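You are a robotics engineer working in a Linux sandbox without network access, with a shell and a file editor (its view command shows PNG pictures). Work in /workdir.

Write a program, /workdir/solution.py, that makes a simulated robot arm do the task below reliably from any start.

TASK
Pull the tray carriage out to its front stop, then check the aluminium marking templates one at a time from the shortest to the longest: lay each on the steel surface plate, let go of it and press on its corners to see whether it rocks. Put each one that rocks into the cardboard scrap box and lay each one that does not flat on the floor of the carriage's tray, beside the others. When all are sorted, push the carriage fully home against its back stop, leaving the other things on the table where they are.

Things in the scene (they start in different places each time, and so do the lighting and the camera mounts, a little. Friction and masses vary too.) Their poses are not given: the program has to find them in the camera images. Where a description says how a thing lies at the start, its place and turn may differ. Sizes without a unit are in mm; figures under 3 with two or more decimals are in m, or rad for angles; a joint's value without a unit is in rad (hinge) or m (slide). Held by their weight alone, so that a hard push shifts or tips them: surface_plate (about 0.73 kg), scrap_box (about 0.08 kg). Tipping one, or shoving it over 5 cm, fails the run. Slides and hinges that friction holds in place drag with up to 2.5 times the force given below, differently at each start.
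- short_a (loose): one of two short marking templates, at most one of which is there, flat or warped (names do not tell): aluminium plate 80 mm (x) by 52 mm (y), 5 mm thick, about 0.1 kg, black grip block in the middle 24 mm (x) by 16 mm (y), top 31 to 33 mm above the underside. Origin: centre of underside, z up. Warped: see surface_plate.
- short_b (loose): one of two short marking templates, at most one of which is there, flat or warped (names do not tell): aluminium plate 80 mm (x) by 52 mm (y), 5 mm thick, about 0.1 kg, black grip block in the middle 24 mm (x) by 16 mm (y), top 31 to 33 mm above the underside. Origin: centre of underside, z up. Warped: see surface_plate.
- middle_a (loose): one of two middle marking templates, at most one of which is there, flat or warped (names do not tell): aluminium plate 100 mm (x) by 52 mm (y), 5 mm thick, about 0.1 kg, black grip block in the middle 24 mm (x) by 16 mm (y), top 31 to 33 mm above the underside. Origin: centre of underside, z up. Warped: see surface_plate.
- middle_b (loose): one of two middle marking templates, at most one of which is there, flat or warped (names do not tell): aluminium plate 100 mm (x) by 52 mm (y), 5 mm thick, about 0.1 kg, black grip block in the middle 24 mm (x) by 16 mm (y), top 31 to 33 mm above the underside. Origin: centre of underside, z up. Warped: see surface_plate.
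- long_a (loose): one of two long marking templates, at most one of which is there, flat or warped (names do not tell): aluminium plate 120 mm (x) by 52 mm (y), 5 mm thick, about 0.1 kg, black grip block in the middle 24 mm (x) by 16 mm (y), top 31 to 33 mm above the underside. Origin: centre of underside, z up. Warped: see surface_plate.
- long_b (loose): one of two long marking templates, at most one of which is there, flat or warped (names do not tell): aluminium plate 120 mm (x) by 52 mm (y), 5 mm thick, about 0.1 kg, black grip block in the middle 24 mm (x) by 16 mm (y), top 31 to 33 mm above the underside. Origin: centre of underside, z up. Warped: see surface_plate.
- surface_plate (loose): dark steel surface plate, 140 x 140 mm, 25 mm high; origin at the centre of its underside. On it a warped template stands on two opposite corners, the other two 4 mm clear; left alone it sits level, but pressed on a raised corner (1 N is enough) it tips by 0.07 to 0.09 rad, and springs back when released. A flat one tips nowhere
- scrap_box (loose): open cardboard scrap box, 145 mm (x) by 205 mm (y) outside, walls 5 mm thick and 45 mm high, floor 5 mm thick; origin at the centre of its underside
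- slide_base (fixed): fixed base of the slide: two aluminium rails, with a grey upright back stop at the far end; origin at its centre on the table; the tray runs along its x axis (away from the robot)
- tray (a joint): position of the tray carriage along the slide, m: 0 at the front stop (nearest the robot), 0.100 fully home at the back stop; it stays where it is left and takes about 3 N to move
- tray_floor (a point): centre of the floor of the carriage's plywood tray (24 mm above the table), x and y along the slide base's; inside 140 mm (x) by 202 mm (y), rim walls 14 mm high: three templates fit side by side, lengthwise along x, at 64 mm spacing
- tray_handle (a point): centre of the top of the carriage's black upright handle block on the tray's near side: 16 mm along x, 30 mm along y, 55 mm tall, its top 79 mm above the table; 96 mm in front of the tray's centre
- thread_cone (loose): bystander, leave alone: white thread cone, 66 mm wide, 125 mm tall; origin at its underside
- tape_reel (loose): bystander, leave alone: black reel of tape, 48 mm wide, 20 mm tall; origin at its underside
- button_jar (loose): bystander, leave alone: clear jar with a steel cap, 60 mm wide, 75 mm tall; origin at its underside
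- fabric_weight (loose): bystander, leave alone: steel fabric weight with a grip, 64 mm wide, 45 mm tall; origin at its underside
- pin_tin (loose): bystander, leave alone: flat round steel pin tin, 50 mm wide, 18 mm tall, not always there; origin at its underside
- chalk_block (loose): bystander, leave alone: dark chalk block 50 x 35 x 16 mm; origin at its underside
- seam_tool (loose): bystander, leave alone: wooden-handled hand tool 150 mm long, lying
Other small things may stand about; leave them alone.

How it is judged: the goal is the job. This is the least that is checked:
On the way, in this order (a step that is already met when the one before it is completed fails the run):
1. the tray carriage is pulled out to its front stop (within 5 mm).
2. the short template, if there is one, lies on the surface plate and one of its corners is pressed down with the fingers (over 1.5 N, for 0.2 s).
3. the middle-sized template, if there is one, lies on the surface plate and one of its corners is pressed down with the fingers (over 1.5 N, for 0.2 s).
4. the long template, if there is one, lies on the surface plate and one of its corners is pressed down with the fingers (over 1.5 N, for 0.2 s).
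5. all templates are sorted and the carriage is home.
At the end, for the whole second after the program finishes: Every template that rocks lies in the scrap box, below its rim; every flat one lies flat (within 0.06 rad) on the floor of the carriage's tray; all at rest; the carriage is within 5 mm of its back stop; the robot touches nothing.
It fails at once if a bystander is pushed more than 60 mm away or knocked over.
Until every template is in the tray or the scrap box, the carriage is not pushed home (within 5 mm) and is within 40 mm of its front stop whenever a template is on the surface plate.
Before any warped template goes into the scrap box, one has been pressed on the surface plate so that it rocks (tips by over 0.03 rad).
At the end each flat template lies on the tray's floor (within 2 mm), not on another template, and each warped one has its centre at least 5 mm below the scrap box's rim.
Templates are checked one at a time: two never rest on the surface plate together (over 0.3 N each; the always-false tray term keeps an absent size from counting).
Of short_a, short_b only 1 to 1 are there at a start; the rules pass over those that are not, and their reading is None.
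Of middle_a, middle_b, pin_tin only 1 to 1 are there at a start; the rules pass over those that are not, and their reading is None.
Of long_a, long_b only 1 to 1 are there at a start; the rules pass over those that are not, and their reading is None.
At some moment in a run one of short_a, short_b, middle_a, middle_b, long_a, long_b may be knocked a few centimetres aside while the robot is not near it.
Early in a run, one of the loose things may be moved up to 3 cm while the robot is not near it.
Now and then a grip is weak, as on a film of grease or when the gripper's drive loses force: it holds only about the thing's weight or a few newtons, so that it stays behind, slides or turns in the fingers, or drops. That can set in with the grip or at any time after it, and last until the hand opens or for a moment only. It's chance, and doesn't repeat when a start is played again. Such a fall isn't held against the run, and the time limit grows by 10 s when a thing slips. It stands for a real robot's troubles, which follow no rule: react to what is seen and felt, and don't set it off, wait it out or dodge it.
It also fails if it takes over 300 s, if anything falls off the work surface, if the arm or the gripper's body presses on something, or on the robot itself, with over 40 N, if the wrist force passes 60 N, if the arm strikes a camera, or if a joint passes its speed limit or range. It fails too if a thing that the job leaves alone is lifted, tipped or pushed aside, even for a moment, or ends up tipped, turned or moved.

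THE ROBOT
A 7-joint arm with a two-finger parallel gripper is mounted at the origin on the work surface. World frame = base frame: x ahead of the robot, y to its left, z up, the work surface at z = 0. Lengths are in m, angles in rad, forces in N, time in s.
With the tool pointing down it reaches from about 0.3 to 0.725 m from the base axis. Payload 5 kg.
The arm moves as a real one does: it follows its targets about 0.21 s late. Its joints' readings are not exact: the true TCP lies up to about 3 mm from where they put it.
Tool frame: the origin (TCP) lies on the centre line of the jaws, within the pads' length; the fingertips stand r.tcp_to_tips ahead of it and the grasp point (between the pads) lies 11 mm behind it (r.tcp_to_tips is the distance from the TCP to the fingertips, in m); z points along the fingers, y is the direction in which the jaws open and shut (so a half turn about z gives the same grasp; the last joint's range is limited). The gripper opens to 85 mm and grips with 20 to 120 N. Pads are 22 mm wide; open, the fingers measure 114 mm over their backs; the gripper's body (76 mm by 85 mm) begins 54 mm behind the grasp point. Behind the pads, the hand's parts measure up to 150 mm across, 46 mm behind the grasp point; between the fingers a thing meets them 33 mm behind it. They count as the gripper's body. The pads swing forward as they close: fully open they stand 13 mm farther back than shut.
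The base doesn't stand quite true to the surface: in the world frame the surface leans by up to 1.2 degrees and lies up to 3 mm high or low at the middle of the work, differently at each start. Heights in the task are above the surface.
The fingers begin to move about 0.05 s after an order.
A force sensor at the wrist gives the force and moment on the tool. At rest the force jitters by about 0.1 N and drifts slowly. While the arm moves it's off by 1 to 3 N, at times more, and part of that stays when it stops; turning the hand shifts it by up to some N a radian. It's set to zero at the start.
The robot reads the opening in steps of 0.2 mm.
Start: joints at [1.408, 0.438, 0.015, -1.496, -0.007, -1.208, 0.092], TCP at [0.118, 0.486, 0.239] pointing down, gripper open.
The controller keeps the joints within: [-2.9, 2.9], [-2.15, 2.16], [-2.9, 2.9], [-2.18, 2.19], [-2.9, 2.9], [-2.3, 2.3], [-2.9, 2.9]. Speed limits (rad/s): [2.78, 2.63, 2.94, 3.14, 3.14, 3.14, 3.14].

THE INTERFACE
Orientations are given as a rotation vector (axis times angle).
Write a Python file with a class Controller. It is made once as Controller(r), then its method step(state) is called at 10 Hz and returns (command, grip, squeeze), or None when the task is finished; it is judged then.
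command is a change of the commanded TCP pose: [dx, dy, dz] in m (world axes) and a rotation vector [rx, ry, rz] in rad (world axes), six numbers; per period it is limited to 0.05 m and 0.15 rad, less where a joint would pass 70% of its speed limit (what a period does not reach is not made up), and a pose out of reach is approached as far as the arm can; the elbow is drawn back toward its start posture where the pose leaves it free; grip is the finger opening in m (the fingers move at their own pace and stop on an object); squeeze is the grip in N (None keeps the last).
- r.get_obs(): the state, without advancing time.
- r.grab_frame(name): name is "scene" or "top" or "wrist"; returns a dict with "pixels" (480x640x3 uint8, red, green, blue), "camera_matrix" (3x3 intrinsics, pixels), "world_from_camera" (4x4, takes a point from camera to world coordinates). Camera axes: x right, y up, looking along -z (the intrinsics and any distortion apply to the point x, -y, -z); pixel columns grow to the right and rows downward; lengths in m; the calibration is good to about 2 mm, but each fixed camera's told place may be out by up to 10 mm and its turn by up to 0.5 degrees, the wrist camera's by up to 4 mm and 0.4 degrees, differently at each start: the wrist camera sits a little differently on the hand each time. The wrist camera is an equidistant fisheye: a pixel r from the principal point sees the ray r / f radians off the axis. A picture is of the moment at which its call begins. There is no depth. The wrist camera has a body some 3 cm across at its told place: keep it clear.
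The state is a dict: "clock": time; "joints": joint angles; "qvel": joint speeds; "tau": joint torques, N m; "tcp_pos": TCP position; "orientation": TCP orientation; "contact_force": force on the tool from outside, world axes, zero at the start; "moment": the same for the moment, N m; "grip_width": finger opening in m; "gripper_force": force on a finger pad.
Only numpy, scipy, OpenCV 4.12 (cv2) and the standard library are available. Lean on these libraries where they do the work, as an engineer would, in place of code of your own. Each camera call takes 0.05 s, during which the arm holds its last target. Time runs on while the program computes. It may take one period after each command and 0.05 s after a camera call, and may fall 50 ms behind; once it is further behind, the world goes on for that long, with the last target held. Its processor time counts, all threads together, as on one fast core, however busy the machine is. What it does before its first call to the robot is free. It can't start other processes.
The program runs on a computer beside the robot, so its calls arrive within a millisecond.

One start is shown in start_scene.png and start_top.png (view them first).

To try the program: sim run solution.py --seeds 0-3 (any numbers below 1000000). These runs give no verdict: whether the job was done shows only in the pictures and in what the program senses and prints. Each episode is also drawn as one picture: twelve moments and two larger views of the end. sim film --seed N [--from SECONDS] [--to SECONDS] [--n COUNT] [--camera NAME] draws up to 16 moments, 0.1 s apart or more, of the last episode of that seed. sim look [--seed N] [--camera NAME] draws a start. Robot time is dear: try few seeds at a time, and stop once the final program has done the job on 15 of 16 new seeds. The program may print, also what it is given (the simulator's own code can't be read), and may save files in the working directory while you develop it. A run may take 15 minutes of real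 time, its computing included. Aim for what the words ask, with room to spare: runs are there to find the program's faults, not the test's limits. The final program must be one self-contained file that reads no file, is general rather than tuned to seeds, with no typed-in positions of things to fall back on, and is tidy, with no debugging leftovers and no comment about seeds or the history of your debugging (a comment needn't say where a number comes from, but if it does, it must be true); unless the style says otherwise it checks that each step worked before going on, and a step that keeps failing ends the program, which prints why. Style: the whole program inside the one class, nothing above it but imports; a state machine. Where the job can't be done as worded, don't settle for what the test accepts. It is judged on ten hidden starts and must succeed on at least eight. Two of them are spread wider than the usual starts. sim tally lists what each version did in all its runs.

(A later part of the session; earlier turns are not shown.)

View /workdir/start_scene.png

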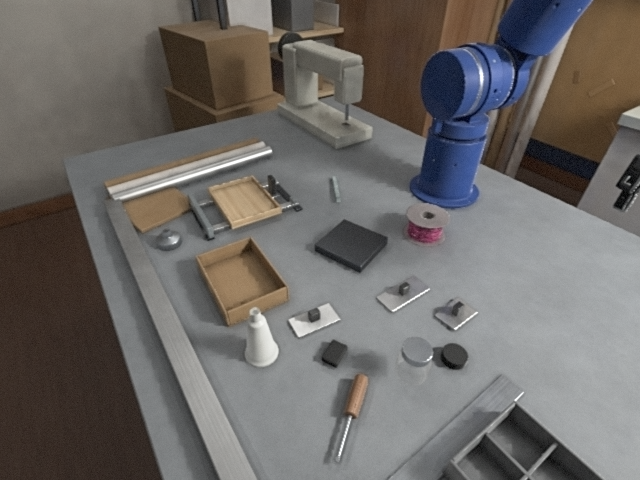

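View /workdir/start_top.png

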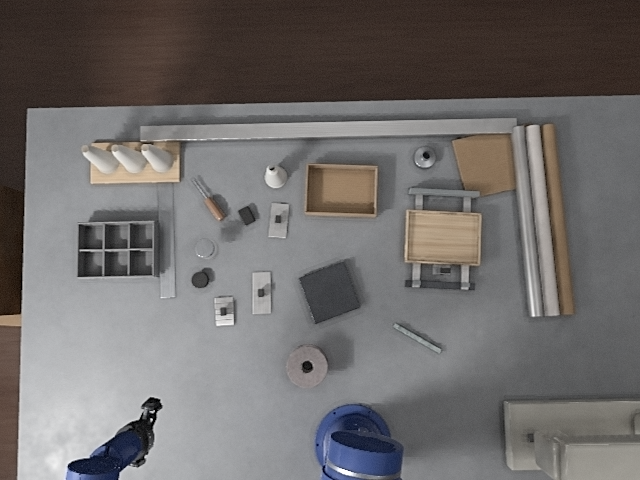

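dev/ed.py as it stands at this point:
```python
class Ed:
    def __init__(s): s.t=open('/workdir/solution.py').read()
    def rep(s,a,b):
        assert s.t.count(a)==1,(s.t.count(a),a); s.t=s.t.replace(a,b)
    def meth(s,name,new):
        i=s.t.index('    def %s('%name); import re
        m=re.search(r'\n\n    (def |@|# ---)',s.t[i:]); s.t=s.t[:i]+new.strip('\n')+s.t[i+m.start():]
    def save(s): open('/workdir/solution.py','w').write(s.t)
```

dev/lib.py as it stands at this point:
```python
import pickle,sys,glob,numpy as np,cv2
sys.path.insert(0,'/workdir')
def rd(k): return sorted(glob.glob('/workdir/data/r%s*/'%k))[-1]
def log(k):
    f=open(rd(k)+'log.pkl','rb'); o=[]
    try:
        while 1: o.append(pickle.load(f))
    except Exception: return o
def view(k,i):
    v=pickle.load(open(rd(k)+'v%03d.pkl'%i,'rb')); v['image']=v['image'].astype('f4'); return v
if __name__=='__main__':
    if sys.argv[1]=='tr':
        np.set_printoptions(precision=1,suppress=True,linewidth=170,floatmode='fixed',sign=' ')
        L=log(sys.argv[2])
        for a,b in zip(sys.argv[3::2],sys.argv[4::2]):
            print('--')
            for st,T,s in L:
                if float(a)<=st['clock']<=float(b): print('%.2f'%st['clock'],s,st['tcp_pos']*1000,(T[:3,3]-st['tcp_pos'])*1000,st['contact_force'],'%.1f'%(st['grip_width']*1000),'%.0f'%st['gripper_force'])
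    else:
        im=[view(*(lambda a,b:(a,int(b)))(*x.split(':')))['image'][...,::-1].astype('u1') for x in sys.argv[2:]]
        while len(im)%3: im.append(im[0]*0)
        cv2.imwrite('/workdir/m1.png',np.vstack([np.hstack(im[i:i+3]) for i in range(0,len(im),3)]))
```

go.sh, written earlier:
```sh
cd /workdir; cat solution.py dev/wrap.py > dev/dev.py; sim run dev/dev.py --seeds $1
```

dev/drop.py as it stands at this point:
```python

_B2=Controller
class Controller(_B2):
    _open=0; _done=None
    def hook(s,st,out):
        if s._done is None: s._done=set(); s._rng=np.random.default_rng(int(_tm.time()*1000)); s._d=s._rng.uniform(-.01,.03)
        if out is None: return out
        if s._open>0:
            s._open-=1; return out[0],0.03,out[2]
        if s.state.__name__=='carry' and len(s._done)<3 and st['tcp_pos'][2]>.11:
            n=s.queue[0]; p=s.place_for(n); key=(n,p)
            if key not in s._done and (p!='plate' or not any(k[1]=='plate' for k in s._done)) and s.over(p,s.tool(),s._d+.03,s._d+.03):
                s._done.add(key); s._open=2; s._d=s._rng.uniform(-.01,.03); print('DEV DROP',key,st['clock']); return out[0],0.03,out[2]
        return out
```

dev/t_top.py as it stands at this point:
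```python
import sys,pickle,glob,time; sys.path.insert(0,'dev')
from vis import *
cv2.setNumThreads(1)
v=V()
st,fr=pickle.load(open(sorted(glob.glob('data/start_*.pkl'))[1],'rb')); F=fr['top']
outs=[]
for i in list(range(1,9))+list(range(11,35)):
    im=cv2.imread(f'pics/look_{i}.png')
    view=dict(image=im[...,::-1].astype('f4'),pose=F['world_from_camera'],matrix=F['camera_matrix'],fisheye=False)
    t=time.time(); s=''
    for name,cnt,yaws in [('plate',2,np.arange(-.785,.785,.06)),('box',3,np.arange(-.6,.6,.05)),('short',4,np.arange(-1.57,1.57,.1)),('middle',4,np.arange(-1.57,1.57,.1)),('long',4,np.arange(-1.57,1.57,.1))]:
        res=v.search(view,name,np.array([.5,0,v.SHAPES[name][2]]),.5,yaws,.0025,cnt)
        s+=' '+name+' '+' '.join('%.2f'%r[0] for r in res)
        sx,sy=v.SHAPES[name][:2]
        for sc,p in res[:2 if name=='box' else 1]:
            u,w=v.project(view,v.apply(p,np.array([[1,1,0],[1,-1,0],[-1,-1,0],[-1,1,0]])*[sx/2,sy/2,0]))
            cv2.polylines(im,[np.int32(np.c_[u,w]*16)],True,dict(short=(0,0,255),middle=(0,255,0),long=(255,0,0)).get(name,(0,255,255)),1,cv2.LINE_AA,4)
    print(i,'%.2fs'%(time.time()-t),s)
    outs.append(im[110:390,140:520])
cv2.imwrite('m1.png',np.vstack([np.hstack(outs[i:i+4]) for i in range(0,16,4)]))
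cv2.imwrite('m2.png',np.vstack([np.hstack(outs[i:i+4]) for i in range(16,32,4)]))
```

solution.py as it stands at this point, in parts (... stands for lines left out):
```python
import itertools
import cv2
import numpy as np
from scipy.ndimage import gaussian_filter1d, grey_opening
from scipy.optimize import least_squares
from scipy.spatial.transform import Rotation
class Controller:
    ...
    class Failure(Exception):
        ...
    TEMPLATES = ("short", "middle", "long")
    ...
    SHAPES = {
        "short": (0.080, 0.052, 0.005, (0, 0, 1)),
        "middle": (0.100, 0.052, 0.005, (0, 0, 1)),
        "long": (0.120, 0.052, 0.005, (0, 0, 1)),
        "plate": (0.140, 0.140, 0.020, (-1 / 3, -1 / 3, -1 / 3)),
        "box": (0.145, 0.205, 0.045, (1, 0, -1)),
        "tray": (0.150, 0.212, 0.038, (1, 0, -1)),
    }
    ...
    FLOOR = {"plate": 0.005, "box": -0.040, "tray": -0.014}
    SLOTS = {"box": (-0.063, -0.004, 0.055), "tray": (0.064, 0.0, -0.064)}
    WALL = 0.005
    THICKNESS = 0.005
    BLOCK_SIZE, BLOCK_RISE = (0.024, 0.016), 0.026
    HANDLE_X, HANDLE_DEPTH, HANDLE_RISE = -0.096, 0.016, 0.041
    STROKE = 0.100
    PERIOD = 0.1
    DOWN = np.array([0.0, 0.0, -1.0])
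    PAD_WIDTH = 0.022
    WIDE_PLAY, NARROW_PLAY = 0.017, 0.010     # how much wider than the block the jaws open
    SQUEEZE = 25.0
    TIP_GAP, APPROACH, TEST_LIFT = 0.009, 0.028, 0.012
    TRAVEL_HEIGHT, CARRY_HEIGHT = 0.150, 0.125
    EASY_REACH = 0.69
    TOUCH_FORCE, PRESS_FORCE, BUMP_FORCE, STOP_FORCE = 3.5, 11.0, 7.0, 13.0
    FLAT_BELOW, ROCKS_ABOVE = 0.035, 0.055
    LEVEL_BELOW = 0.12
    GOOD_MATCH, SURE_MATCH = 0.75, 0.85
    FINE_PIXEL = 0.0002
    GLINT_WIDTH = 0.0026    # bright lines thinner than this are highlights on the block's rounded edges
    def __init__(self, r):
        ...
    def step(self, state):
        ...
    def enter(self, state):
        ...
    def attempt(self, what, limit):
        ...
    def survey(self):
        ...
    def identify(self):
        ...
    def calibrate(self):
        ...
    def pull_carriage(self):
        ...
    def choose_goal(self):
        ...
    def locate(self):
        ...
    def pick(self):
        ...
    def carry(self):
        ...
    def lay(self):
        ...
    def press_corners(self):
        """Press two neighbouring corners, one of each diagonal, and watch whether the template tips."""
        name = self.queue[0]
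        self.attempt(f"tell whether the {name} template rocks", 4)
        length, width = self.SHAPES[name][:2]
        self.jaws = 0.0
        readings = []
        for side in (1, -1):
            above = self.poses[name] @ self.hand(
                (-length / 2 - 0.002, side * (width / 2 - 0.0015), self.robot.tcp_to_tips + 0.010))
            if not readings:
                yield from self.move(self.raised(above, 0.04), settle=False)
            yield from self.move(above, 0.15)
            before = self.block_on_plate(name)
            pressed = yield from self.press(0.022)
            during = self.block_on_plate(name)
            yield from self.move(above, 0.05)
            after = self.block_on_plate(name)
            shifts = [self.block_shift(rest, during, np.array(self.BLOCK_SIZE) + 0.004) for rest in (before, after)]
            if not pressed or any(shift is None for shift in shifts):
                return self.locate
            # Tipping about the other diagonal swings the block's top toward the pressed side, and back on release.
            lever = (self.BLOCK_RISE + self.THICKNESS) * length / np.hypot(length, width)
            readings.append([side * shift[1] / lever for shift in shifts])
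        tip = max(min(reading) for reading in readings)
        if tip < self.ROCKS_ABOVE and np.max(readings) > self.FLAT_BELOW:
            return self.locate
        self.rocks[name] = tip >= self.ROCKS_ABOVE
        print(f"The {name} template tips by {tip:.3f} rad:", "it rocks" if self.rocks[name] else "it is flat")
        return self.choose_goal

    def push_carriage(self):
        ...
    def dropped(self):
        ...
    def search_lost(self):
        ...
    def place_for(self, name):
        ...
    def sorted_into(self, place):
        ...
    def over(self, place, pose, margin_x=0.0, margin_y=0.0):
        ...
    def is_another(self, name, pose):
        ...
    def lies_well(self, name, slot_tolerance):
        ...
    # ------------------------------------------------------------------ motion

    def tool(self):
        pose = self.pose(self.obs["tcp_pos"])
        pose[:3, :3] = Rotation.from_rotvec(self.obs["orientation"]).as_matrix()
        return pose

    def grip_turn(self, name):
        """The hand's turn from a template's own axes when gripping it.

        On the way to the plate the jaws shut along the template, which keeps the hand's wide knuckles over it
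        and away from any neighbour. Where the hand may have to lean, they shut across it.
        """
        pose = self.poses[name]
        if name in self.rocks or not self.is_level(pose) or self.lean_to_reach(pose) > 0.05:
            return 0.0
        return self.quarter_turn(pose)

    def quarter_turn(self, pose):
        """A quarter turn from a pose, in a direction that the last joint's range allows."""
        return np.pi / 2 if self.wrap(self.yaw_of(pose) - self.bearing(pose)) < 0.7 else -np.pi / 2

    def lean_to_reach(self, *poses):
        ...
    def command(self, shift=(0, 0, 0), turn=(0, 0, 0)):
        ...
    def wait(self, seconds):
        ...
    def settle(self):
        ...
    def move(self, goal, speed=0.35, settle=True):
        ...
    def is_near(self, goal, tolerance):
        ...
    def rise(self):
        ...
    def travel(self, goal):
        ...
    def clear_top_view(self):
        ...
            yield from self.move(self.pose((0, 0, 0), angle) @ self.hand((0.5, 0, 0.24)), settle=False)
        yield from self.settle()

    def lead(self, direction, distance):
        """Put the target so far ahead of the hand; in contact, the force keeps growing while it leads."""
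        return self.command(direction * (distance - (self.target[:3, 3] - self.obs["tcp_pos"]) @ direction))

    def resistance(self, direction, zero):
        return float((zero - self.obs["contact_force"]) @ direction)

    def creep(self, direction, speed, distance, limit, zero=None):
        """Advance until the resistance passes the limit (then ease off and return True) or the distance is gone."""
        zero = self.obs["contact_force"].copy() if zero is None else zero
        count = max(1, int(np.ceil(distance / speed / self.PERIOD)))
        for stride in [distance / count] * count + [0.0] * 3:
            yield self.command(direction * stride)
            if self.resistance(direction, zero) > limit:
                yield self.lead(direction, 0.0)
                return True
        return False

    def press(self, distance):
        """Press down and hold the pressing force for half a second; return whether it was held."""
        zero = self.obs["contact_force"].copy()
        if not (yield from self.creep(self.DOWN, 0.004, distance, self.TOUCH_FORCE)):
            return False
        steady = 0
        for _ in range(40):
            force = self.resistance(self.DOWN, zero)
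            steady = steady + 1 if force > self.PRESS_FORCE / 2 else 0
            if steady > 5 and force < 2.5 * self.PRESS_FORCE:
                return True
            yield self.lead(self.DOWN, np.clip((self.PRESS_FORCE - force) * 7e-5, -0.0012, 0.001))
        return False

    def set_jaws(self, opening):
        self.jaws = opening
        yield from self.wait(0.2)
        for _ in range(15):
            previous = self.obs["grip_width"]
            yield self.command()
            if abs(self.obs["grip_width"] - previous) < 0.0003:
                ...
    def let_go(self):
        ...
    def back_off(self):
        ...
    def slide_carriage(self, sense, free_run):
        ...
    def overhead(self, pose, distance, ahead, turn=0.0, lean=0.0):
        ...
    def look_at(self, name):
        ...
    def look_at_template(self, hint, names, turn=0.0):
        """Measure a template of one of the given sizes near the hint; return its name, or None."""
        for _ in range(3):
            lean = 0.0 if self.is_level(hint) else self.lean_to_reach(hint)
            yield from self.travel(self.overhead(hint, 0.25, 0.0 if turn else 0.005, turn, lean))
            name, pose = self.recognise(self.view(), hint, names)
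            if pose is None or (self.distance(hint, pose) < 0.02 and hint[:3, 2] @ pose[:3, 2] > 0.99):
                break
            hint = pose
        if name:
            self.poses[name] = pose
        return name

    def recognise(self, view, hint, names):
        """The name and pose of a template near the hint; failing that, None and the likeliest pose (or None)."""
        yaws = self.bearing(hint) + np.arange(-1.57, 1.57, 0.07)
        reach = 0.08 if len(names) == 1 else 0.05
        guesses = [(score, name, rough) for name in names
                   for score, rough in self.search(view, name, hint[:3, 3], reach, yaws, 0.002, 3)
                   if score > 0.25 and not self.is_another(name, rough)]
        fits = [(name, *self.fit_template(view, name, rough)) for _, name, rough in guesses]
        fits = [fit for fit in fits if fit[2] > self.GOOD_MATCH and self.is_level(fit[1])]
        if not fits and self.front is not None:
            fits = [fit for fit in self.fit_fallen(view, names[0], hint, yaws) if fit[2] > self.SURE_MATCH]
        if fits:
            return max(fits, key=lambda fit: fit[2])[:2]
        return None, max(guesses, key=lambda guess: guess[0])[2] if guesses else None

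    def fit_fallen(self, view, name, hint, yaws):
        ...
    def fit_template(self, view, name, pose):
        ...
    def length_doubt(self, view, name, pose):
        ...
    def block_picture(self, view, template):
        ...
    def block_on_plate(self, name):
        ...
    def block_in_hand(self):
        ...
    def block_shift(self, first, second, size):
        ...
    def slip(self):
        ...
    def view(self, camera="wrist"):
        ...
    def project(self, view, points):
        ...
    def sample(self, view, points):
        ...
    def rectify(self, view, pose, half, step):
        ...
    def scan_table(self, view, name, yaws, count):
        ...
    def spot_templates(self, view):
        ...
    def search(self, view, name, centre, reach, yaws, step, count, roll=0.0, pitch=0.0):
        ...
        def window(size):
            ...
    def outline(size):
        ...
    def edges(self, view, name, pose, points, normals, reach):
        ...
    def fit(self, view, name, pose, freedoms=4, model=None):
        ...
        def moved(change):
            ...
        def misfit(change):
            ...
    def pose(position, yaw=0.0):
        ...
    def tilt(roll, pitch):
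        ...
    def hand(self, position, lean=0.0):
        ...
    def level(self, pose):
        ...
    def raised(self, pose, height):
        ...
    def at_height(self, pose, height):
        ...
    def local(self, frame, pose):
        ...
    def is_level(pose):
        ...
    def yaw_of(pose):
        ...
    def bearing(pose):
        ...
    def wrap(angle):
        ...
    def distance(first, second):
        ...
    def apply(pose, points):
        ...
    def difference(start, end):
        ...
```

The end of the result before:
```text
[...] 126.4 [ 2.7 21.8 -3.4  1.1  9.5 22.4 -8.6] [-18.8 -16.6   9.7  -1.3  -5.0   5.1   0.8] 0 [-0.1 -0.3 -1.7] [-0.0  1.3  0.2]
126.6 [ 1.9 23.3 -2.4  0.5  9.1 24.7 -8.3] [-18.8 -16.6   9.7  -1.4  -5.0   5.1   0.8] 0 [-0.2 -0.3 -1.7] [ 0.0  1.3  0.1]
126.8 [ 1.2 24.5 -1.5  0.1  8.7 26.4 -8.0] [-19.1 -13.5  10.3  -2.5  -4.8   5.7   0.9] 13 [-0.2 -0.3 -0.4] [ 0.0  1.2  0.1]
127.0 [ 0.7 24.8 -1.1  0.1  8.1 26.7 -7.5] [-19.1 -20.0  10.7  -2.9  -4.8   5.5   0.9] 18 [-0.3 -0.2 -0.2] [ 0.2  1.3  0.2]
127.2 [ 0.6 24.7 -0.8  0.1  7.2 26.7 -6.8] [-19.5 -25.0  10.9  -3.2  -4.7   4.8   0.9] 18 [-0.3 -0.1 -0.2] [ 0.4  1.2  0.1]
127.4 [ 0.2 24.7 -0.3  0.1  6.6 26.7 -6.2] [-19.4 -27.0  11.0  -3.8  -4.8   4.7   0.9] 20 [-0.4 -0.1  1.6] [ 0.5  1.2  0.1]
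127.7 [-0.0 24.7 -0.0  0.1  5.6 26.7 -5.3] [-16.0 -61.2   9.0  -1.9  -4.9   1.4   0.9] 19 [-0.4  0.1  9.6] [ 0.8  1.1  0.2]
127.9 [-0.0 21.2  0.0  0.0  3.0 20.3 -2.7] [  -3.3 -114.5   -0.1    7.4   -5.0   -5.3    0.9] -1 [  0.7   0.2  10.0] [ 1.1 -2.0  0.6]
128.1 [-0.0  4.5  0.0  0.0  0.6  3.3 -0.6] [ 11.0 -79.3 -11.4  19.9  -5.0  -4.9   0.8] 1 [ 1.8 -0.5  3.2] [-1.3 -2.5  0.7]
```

```bash
cd /workdir; python3 - <<'E'
import sys,re; sys.path.insert(0,'dev')
from ed import Ed
e=Ed()
e.meth('press','''
    def press(self, distance):
        """Press down and hold briefly; return whether it was held. The arm's lag adds 0.3 s to the hold."""
        zero = self.obs["contact_force"].copy()
        if not (yield from self.creep(self.DOWN, 0.004, distance, self.TOUCH_FORCE)):
            return False
        steady = 0
        for _ in range(40):
            force = self.resistance(self.DOWN, zero)
            steady = steady + 1 if force > self.PRESS_FORCE / 2 else 0
            # The arm is stiff and its joints stick, so a high force cannot be eased; it ends the hold early.
            if steady >= (2 if force > 2 * self.PRESS_FORCE else 4):
                return True
            yield self.command(self.DOWN * np.clip((self.PRESS_FORCE - force) * 3e-5, -0.0004, 0.0003))
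        return False
''')
i=e.t.index('    def lead('); j=e.t.index('    def resistance'); e.t=e.t[:i]+e.t[j:]
e.rep('''                yield self.lead(direction, 0.0)
''','''                lead = (self.target[:3, 3] - self.obs["tcp_pos"]) @ direction
                yield self.command(-direction * max(lead, 0.0))
''')
e.meth('grip_turn','''
    def grip_turn(self, name):
        """The hand's turn from a template's own axes when looking at it and gripping it.

        Among the things on the table the jaws shut along the template, which keeps the hand's wide knuckles
        over it and away from any neighbour. Elsewhere, and where the hand must lean, they shut across it.
        """
        pose = self.poses[name]
        on_table = name not in self.rocks and self.is_level(pose) and not self.over("plate", pose)
        return self.quarter_turn(pose) if on_table and self.lean_to_reach(pose) < 0.05 else 0.0
''')
e.rep("yield from self.move(above, 0.05)","yield from self.move(above, 0.15)")
e.save()
E
bash dev/go.sh 104,105,108,109 2>&1 | grep -v "lies in"
```

```text
seed 104: ran (221.76 s, 1.36 s of it while the program computed)
  peaks (forces smoothed over 0.04 s; joint_speed as a share of its limit): {'wrist_N': 26.51, 'joint_speed': 0.4}
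  printed:
    /workdir/data/r22452_d91c
    Templates: short, middle, long
    The short template tips by 0.008 rad: it is flat
    The middle template tips by 0.007 rad: it is flat
    The grip on the middle template is weak or has slid; gripping it afresh
    The long template tips by 0.007 rad: it is flat
    All templates are sorted and the carriage is home
    t=220.4 mount [0.0006 0.0024 0.0006] {'bring the middle template to the tray': 2} {'pull_carriage': 17, 'pick': 15, 'lay': 27, 'press_corners': 18, 'push_carriage': 19}
seed 105: ran (215.7 s, 1.65 s of it while the program computed)
  peaks (forces smoothed over 0.04 s; joint_speed as a share of its limit): {'wrist_N': 24.21, 'joint_speed': 0.42}
  printed:
    /workdir/data/r22452_7c3d
    Templates: short, middle, long
    The short template tips by 0.015 rad: it is flat
    The middle template tips by 0.087 rad: it rocks
    The long template tips by 0.084 rad: it rocks
    All templates are sorted and the carriage is home
    t=214.3 mount [-0.0028 -0.     -0.    ] {} {'pull_carriage': 19, 'pick': 15, 'lay': 25, 'press_corners': 19, 'push_carriage': 23}
seed 108: ran (202.32 s, 1.38 s of it while the program computed)
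  peaks (forces smoothed over 0.04 s; joint_speed as a share of its limit): {'wrist_N': 25.56, 'joint_speed': 0.39}
  printed:
    /workdir/data/r22452_c126
    Templates: short, middle, long
    The short template tips by 0.092 rad: it rocks
    The middle template tips by 0.007 rad: it is flat
    The long template tips by 0.084 rad: it rocks
    All templates are sorted and the carriage is home
    t=201.0 mount [0.0002 0.0033 0.0009] {} {'pull_carriage': 22, 'pick': 9, 'lay': 21, 'press_corners': 20, 'push_carriage': 25}
seed 109: ran (153.23 s, 1.28 s of it while the program computed)
  peaks (forces smoothed over 0.04 s; joint_speed as a share of its limit): {'wrist_N': 28.02, 'joint_speed': 0.39}
  printed:
    /workdir/data/r22452_7f39
    Templates: short, long
    The short template tips by 0.008 rad: it is flat
    The long template tips by 0.007 rad: it is flat
    All templates are sorted and the carriage is home
    t=151.9 mount [-0.0045 -0.0007 -0.0002] {} {'pull_carriage': 23, 'pick': 18, 'lay': 28, 'press_corners': 20, 'push_carriage': 27}
seed 104 drawn, picture: /workdir/pics/film_30_104.png
seed 105 drawn, picture: /workdir/pics/film_30_105.png
seed 108 drawn, picture: /workdir/pics/film_30_108.png
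seed 109 drawn, picture: /workdir/pics/film_30_109.png
4 run
```

```bash
cd /workdir; python3 - <<'E'
import sys,re; sys.path.insert(0,'dev')
from ed import Ed
e=Ed()
e.rep("if not fits and self.front is not None:","if not fits and len(names) == 1:")
e.rep('''            lean = 0.0 if self.is_level(hint) else self.lean_to_reach(hint)
            yield from self.travel(self.overhead(hint, 0.25, 0.0 if turn else 0.005, turn, lean))
''','''            if self.is_level(hint):
                yield from self.travel(self.overhead(hint, 0.25, 0.0 if turn else 0.005, turn))
            else:
                yield from self.travel(self.overhead(hint, 0.25, 0.0, lean=self.lean_to_reach(hint)))
''')
e.save()
s=open('dev/drop.py').read()
s=s.replace("s._rng.uniform(-.01,.03)","s._rng.uniform(.005,.025)").replace("(p!='plate' or not any(k[1]=='plate' for k in s._done))","p!='plate'").replace("len(s._done)<3","len(s._done)<2").replace("s._d+.03,s._d+.03","s._d+.012,s._d+.012")
open('dev/drop.py','w').write(s)
E
cat solution.py dev/wrap.py dev/drop.py > dev/dev2.py; sim run dev/dev2.py --seeds 8,101,7
python3 - <<'E'
import sys; sys.path.insert(0,'dev')
from lib import *
for k in ('22452_d91c','22452_7c3d','22452_c126','22452_7f39'):
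    run=[];o=[]
    for st,T,s in log(k):
        if s=='press_corners' and st['contact_force'][2]>3: run.append((st['clock'],st['contact_force'][2]))
        elif run: o.append('%.2fs/%.0fN'%(run[-1][0]-run[0][0],max(r[1] for r in run))); run=[]
    print(k,*o)
E
```

```bash
cd /workdir; n0=$(ls pics/look_* | wc -l); for s in $(seq 200 239); do sim look --seed $s --camera top; done > looks.txt; cat > dev/t_top.py <<'E'
import sys,pickle,glob,time; sys.path.insert(0,'.')
from solution import *
st,fr=pickle.load(open(sorted(glob.glob('data/start_*.pkl'))[1],'rb')); F=fr['top']
outs=[]
for f in [l.split()[-1] for l in open('looks.txt')]:
    im=cv2.imread(f); v=Controller(None)
    view=dict(image=im[...,::-1].astype('f4'),pose=F['world_from_camera'],matrix=F['camera_matrix'],fisheye=False)
    v.view=lambda n:view
    try: next(v.survey())
    except StopIteration as e: assert e.value.__name__=='identify'
    def dr(p,sx,sy,c):
        u,w=v.project(view,v.apply(p,np.array([[1,1,0],[1,-1,0],[-1,-1,0],[-1,1,0]])*[sx/2,sy/2,0])); cv2.polylines(im,[np.int32(np.c_[u,w]*16)],True,c,1,cv2.LINE_AA,4); return int(u.mean()),int(w.mean())
    for n,c in (('plate',(0,255,255)),('box',(0,0,255)),('tray',(255,0,0))): dr(v.poses[n],*v.SHAPES[n][:2],c)
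    for i,p in enumerate(v.candidates): cv2.putText(im,str(i),dr(p,.13,.065,(0,255,0)),0,.5,(0,0,255),1)
    print(len(v.candidates),v.poses['box'][:2,3].round(2),max(np.hypot(*p[:2,3]) for p in v.candidates[:2]).round(2),end='; ')
    outs.append(im[125:375,135:535])
cv2.imwrite('m1.png',np.vstack([np.hstack(outs[i:i+4]) for i in range(0,20,4)]))
cv2.imwrite('m2.png',np.vstack([np.hstack(outs[i:i+4]) for i in range(20,40,4)]))
E
python3 dev/t_top.py
```

View /workdir/m1.png

View /workdir/m2.png

```text
seed 8: ran (183.13 s, 4.58 s of it while the program computed)
  peaks (forces smoothed over 0.04 s; joint_speed as a share of its limit): {'wrist_N': 25.38, 'joint_speed': 0.54}
  printed:
    /workdir/data/r22700_1c55
    Templates: short, long
    The grip on the short template is weak or has slid; gripping it afresh
    The short template tips by 0.015 rad: it is flat
    DEV DROP ('short', 'tray') 80.45
    The short template slipped out of the fingers
    The short template lies in the tray
    The long template tips by 0.084 rad: it rocks
    DEV DROP ('long', 'box') 144.6583
    The long template slipped out of the fingers
    The long template lies in the box
    All templates are sorted and the carriage is home
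    t=181.8 mount [0.0007 0.0018 0.0005] {'bring the short template to the plate': 2, 'bring the short template to the tray': 2, 'bring the long template to the box': 2} {'pull_carriage': 20, 'pick': 21, 'lay': 26, 'press_corners': 19, 'push_carriage': 24}
seed 101: ran (139.37 s, 12.12 s of it while the program computed)
  peaks (forces smoothed over 0.04 s; joint_speed as a share of its limit): {'wrist_N': 23.97, 'joint_speed': 0.41}
  printed:
    /workdir/data/r22700_8bd7
    Templates: short, long
    The short template tips by 0.092 rad: it rocks
    DEV DROP ('short', 'box') 78.4333
    The short template slipped out of the fingers
    Giving up in search_lost: could not find the short template in 3 tries
    t=137.0 mount [-0.0002  0.0027  0.0007] {'find the short template': 4} {'pull_carriage': 25, 'lay': 18, 'press_corners': 13}
seed 7: ran (220.17 s, 3.52 s of it while the program computed)
  peaks (forces smoothed over 0.04 s; joint_speed as a share of its limit): {'wrist_N': 27.61, 'joint_speed': 0.55}
  printed:
    /workdir/data/r22700_a499
    Templates: short, middle, long
    The short template tips by 0.015 rad: it is flat
    DEV DROP ('short', 'tray') 75.3167
    The short template slipped out of the fingers
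    The short template lies in the tray
    The middle template tips by 0.087 rad: it rocks
    DEV DROP ('middle', 'box') 125.725
    The middle template slipped out of the fingers
    The middle template lies in the box
    The long template tips by 0.007 rad: it is flat
    The long template lies in the tray
    All templates are sorted and the carriage is home
    t=218.8 mount [0.0012 0.0013 0.0004] {'bring the middle template to the box': 2} {'pull_carriage': 20, 'pick': 19, 'lay': 28, 'press_corners': 19, 'push_carriage': 24}
seed 7 drawn, picture: /workdir/pics/film_33_7.png
seed 8 drawn, picture: /workdir/pics/film_33_8.png
seed 101 drawn, picture: /workdir/pics/film_33_101.png
3 run
22452_d91c 0.65s/15N 0.65s/15N 0.65s/16N 0.65s/16N 0.65s/16N 0.65s/18N
22452_7c3d 0.65s/15N 0.65s/16N 0.65s/18N 0.65s/15N 0.65s/15N 0.65s/19N
22452_c126 0.65s/16N 0.65s/14N 0.65s/20N 0.65s/16N 0.65s/17N 0.65s/12N
22452_7f39 0.65s/15N 0.65s/15N 0.65s/14N 0.65s/20N
```

```text
3 [0.67 0.02] 0.68; 3 [0.66 0.04] 0.61; 3 [ 0.62 -0.1 ] 0.71; 3 [0.71 0.05] 0.59; 3 [0.64 0.1 ] 0.65; 3 [ 0.68 -0.11] 0.69; 3 [ 0.64 -0.09] 0.69; 2 [ 0.7  -0.05] 0.71; 3 [0.73 0.  ] 0.71; 3 [ 0.7  -0.01] 0.68; 3 [0.66 0.04] 0.7; 2 [0.7 0. ] 0.62; 3 [ 0.61 -0.14] 0.64; 3 [0.7 0.1] 0.69; 3 [ 0.69 -0.02] 0.64; 3 [0.68 0.06] 0.71; 2 [0.62 0.12] 0.62; 3 [ 0.72 -0.02] 0.69; 2 [ 0.72 -0.  ] 0.64; 3 [ 0.71 -0.03] 0.6; 2 [0.67 0.  ] 0.61; 3 [0.65 0.13] 0.58; 3 [0.59 0.04] 0.58; 2 [ 0.68 -0.1 ] 0.72; 3 [0.71 0.07] 0.68; 3 [0.68 0.1 ] 0.66; 3 [ 0.61 -0.  ] 0.49; 3 [0.72 0.  ] 0.58; 3 [ 0.69 -0.04] 0.69; 2 [0.64 0.02] 0.59; 3 [0.71 0.01] 0.64; 3 [ 0.7  -0.04] 0.57; 3 [ 0.73 -0.02] 0.67; 3 [0.69 0.03] 0.58; 3 [0.69 0.02] 0.63; 2 [0.68 0.01] 0.65; 2 [0.65 0.11] 0.6; 3 [0.71 0.04] 0.59; 3 [ 0.65 -0.  ] 0.7; 3 [0.74 0.04] 0.54;
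```

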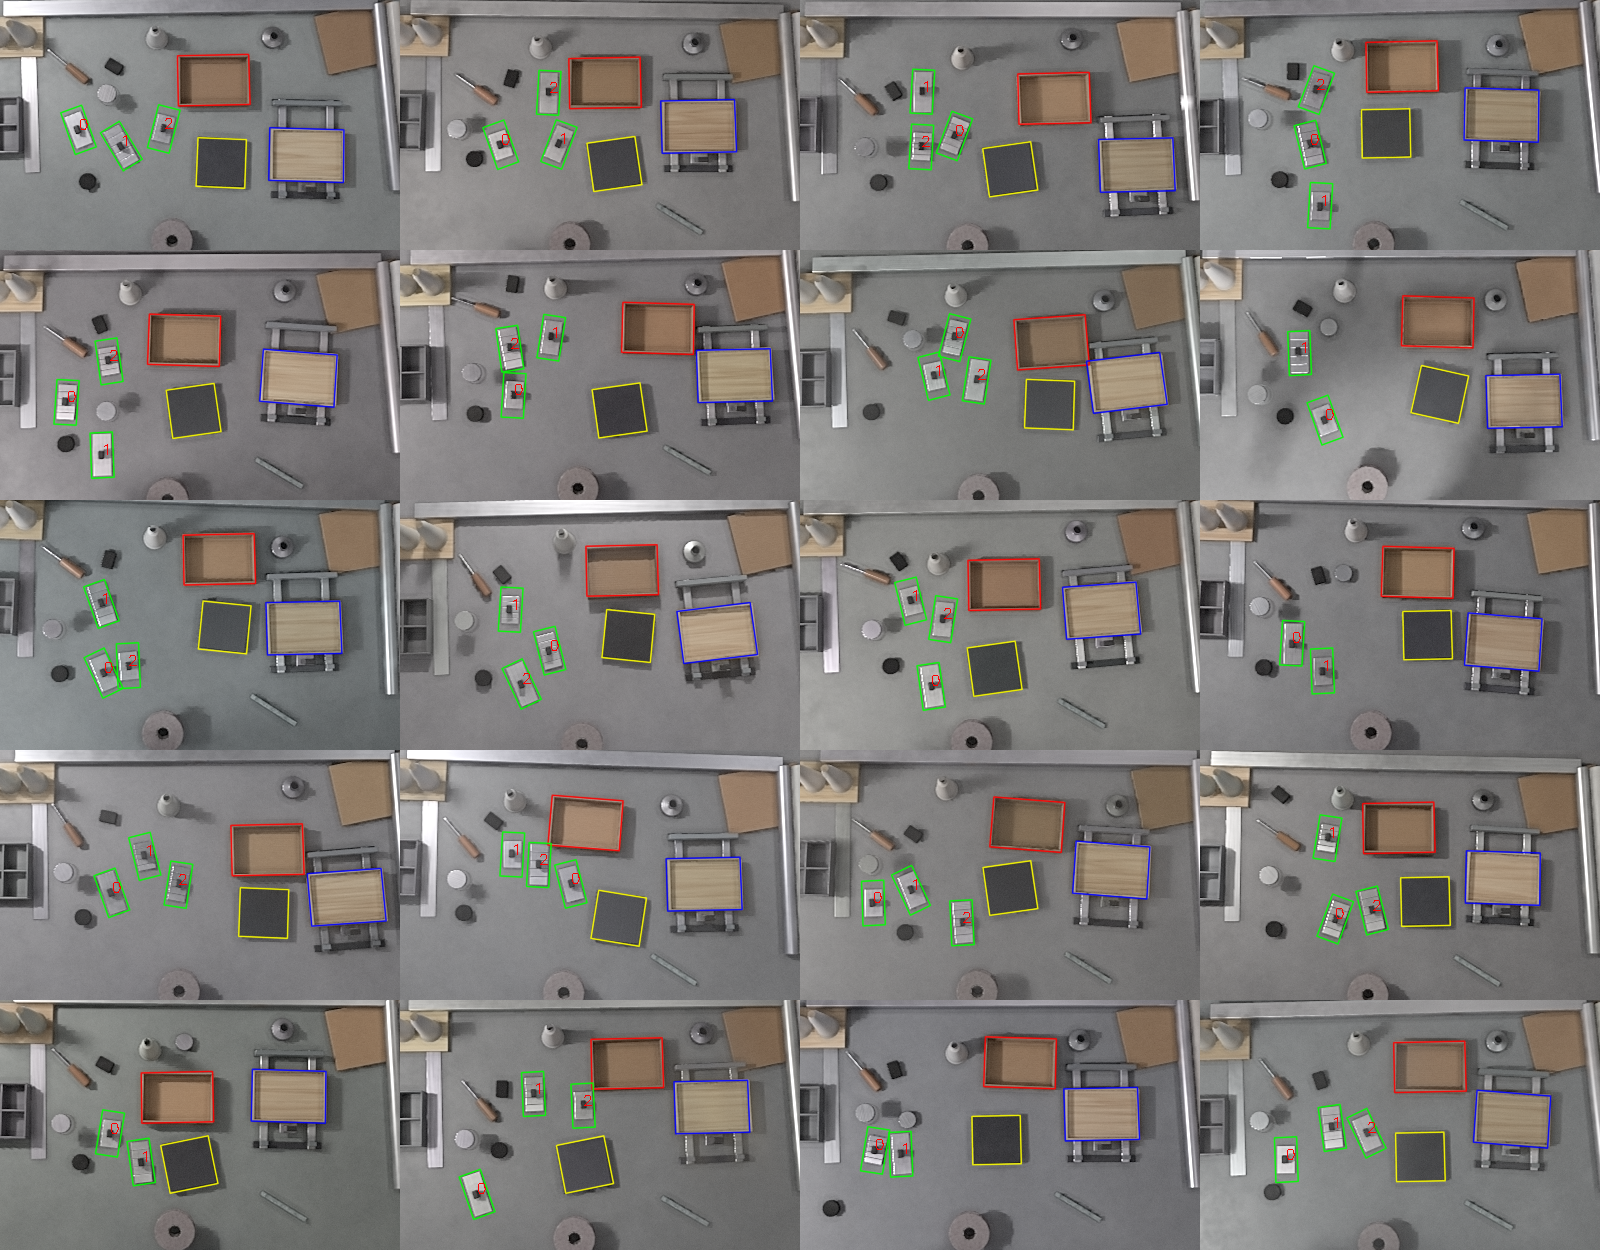

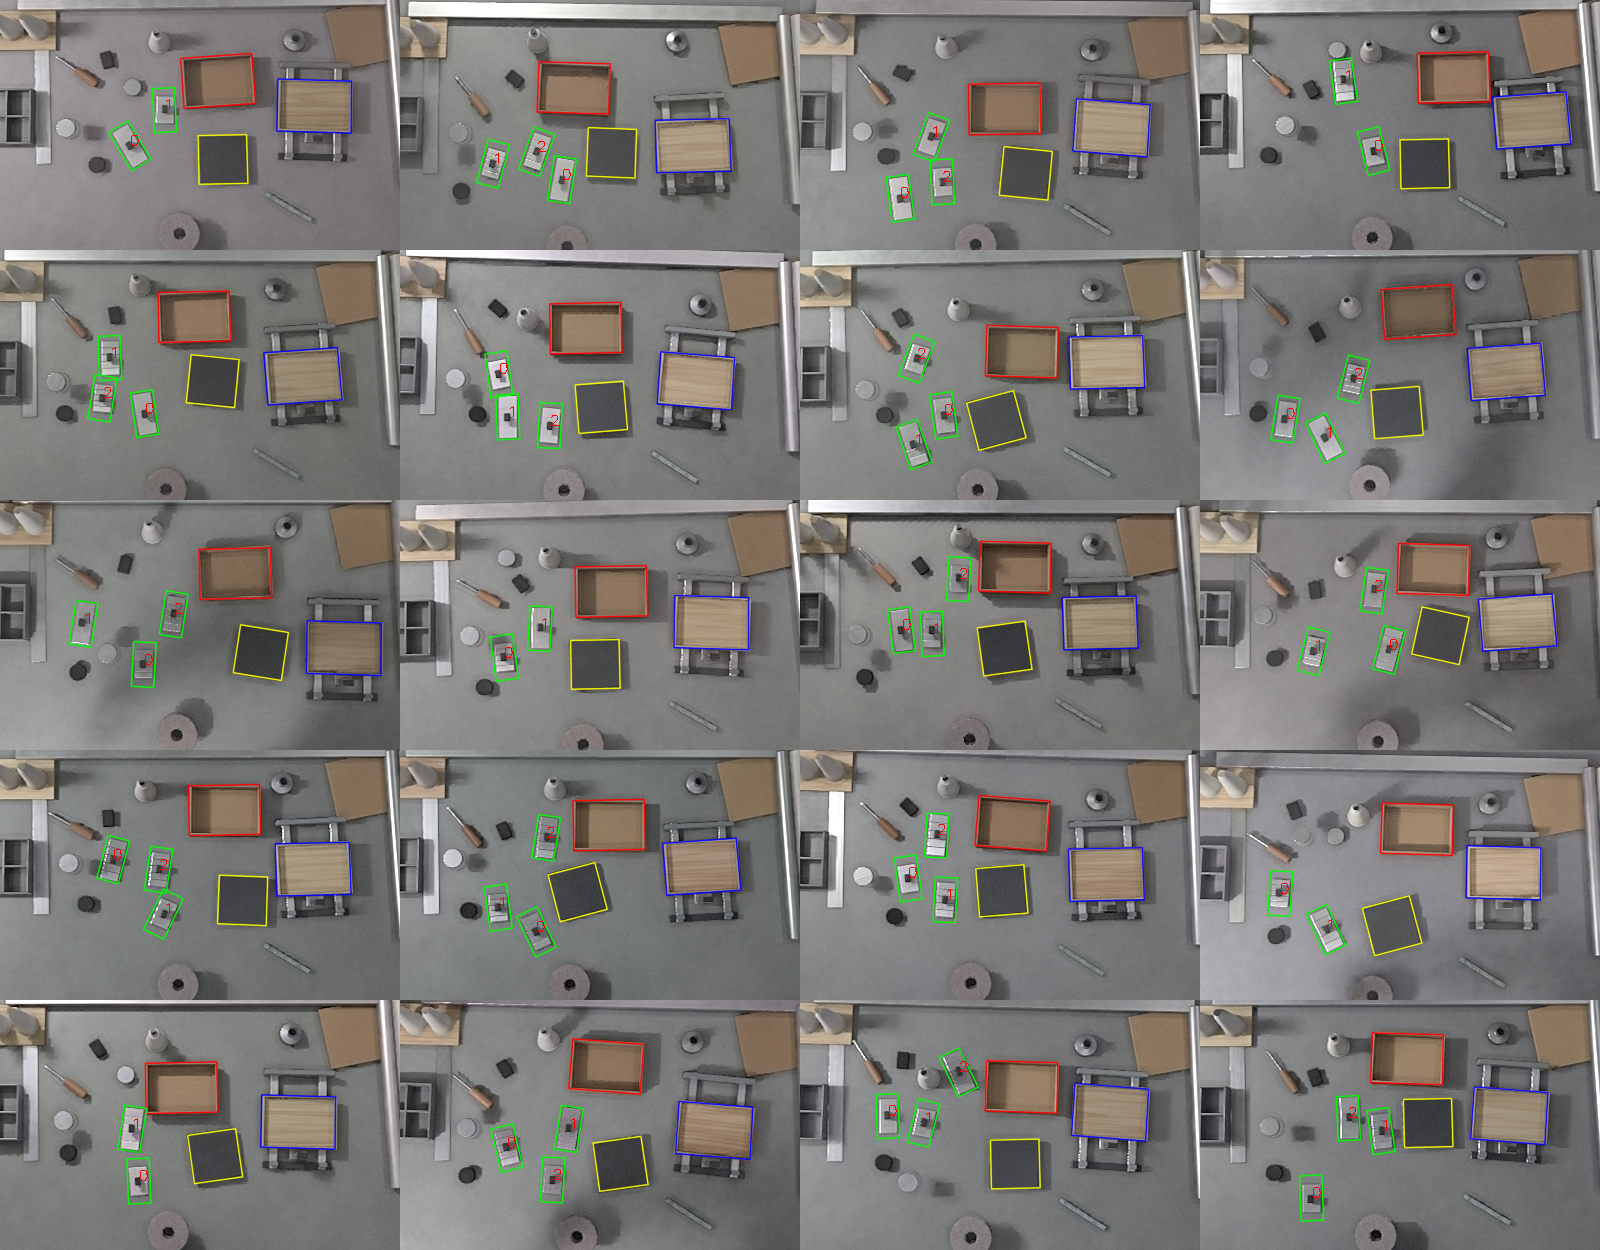

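```bash
cd /workdir; for k in 22700_1c55 22700_8bd7 22700_a499; do grep -A16 dropped data/r$k/ev.txt | grep -E "rec|==|creep"; echo; done; i=$(grep -A6 dropped data/r22700_8bd7/ev.txt | grep -o "rec v[0-9]*" | head -1 | tr -dc 0-9); python3 dev/lib.py im 22700_8bd7:$((i-1)) 22700_8bd7:$i 22700_8bd7:$((i+1))
```

View /workdir/m1.png

```text
  81.0 == dropped
  81.3 == choose_goal
  82.4 == locate
  83.6   rec v26 ['short'] -> short [ 0.4985 -0.1025  0.0295] -0.071 tilt 0.00 ['1.00s', '0.50s', '0.35s'] 3
  83.6 == pick
  87.6 == carry
  89.0 == lay
  93.5   creep True v 0.005 went 9.9 of 19.0 [ 0.5068 -0.1109  0.0471]
  94.2 == locate
  96.0   rec v30 ['short'] -> short [ 0.5069 -0.11    0.0293] -0.046 tilt 0.00 ['1.00s', '0.36s', '0.22s'] 3
  96.0 == choose_goal
  98.2 == locate
 101.0   rec v32 ['long'] -> None [0.5035 0.4572 0.0055] -0.277 tilt 0.00 ['0.65l', '0.65l', '0.65l', '0.65l'] 33
 145.2 == dropped
 145.6 == choose_goal
 147.0 == locate
 148.2   rec v49 ['long'] -> long [0.6786 0.0222 0.0338] 0.160 tilt 0.39 ['1.00l', '1.00l', '1.00l', '1.00l'] 35
 150.5   rec v50 ['long'] -> long [0.6788 0.022  0.0341] 0.161 tilt 0.39 ['1.00l', '1.00l', '1.00l', '1.00l'] 36
 150.5 == pick
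 157.1   creep False v 0.008 went 27.4 of 28.0 [0.6852 0.0208 0.0504]
 158.1 == carry
 159.9 == lay
 165.9   creep True v 0.005 went 15.3 of 28.0 [0.7073 0.0182 0.0271]
 166.6 == locate
 168.5   rec v53 ['long'] -> long [0.7079 0.0192 0.0104] -0.025 tilt 0.00 ['1.00l', '0.37l', '0.16l'] 3
 168.5 == choose_goal
 170.3   rec v54 ['short'] -> short [ 0.5067 -0.11    0.0294] -0.045 tilt 0.00 ['1.00s', '0.51s', '0.19s'] 3
 170.3 == push_carriage

  78.9 == dropped
  79.3 == choose_goal
  80.8 == locate
  81.9   rec v25 ['short'] -> None ['0.53s', '0.50s', '0.44s', '0.40s'] 32
  81.9 == search_lost
  93.2   rec v27 ['short'] -> None [ 0.6495 -0.2065  0.005 ] 0.007 tilt 0.00 ['0.52s', '0.51s', '0.50s', '0.49s'] 35
  96.5   rec v28 ['short'] -> None [ 0.6565 -0.347   0.005 ] 0.038 tilt 0.00 ['0.49s', '0.48s', '0.46s', '0.46s'] 35
  96.5 == search_lost
 109.1   rec v30 ['short'] -> None [ 0.6455 -0.2065  0.005 ] 0.007 tilt 0.00 ['0.53s', '0.51s', '0.51s', '0.51s'] 35
 112.2   rec v31 ['short'] -> None [ 0.6125 -0.3045  0.005 ] -1.499 tilt 0.00 ['0.53s', '0.50s', '0.50s', '0.47s'] 35
 116.4   rec v32 ['short'] -> None [ 0.6505 -0.3485  0.005 ] -0.001 tilt 0.00 ['0.60s', '0.51s', '0.51s', '0.50s'] 35
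 120.7   rec v33 ['short'] -> None [ 0.6465 -0.3465  0.005 ] 0.038 tilt 0.00 ['0.54s', '0.49s', '0.48s', '0.47s'] 34
 120.7 == search_lost
 133.7   rec v35 ['short'] -> None [ 0.6445 -0.347   0.005 ] 0.038 tilt 0.00 ['0.48s', '0.46s', '0.45s', '0.45s'] 35
 137.0   rec v36 ['short'] -> None [ 0.6495 -0.2065  0.005 ] 0.007 tilt 0.00 ['0.58s', '0.53s', '0.50s', '0.49s'] 35
 137.0 == search_lost

  75.8 == dropped
  76.2 == choose_goal
  77.3 == locate
  78.5   rec v25 ['short'] -> short [ 0.5083 -0.1887  0.0247] -0.080 tilt 0.00 ['1.00s', '0.00s'] 2
  78.5 == choose_goal
  80.8 == locate
  83.7   rec v27 ['middle'] -> middle [0.4906 0.1802 0.0089] -0.364 tilt 0.00 ['1.00m'] 1
  85.6   rec v28 ['middle'] -> middle [0.4907 0.1802 0.0089] -0.363 tilt 0.00 ['1.00m'] 1
  85.6 == pick
  90.1 == carry
  93.3 == lay
  97.5   creep True v 0.005 went 8.2 of 19.0 [ 0.4344 -0.0019  0.0481]
  98.2 == locate
 126.2 == dropped
 126.6 == choose_goal
 127.9 == locate
 129.0   rec v44 ['middle'] -> middle [0.6759 0.0064 0.0348] 0.135 tilt 0.44 ['1.00m', '1.00m', '1.00m', '1.00m'] 33
 131.0   rec v45 ['middle'] -> middle [0.6763 0.0065 0.0351] 0.134 tilt 0.44 ['1.00m', '1.00m', '1.00m', '1.00m'] 34
 131.0 == pick
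 137.5   creep False v 0.008 went 27.3 of 28.0 [0.6836 0.005  0.0512]
 138.5 == carry
 140.3 == lay
 147.9   creep True v 0.005 went 24.1 of 28.0 [0.704  0.0064 0.0226]
 148.6 == locate
 151.0   rec v48 ['middle'] -> middle [0.7045 0.0082 0.0131] 0.043 tilt 0.00 ['1.00m', '0.06m', '0.05m'] 3
 151.0 == choose_goal
 153.0 == locate
```

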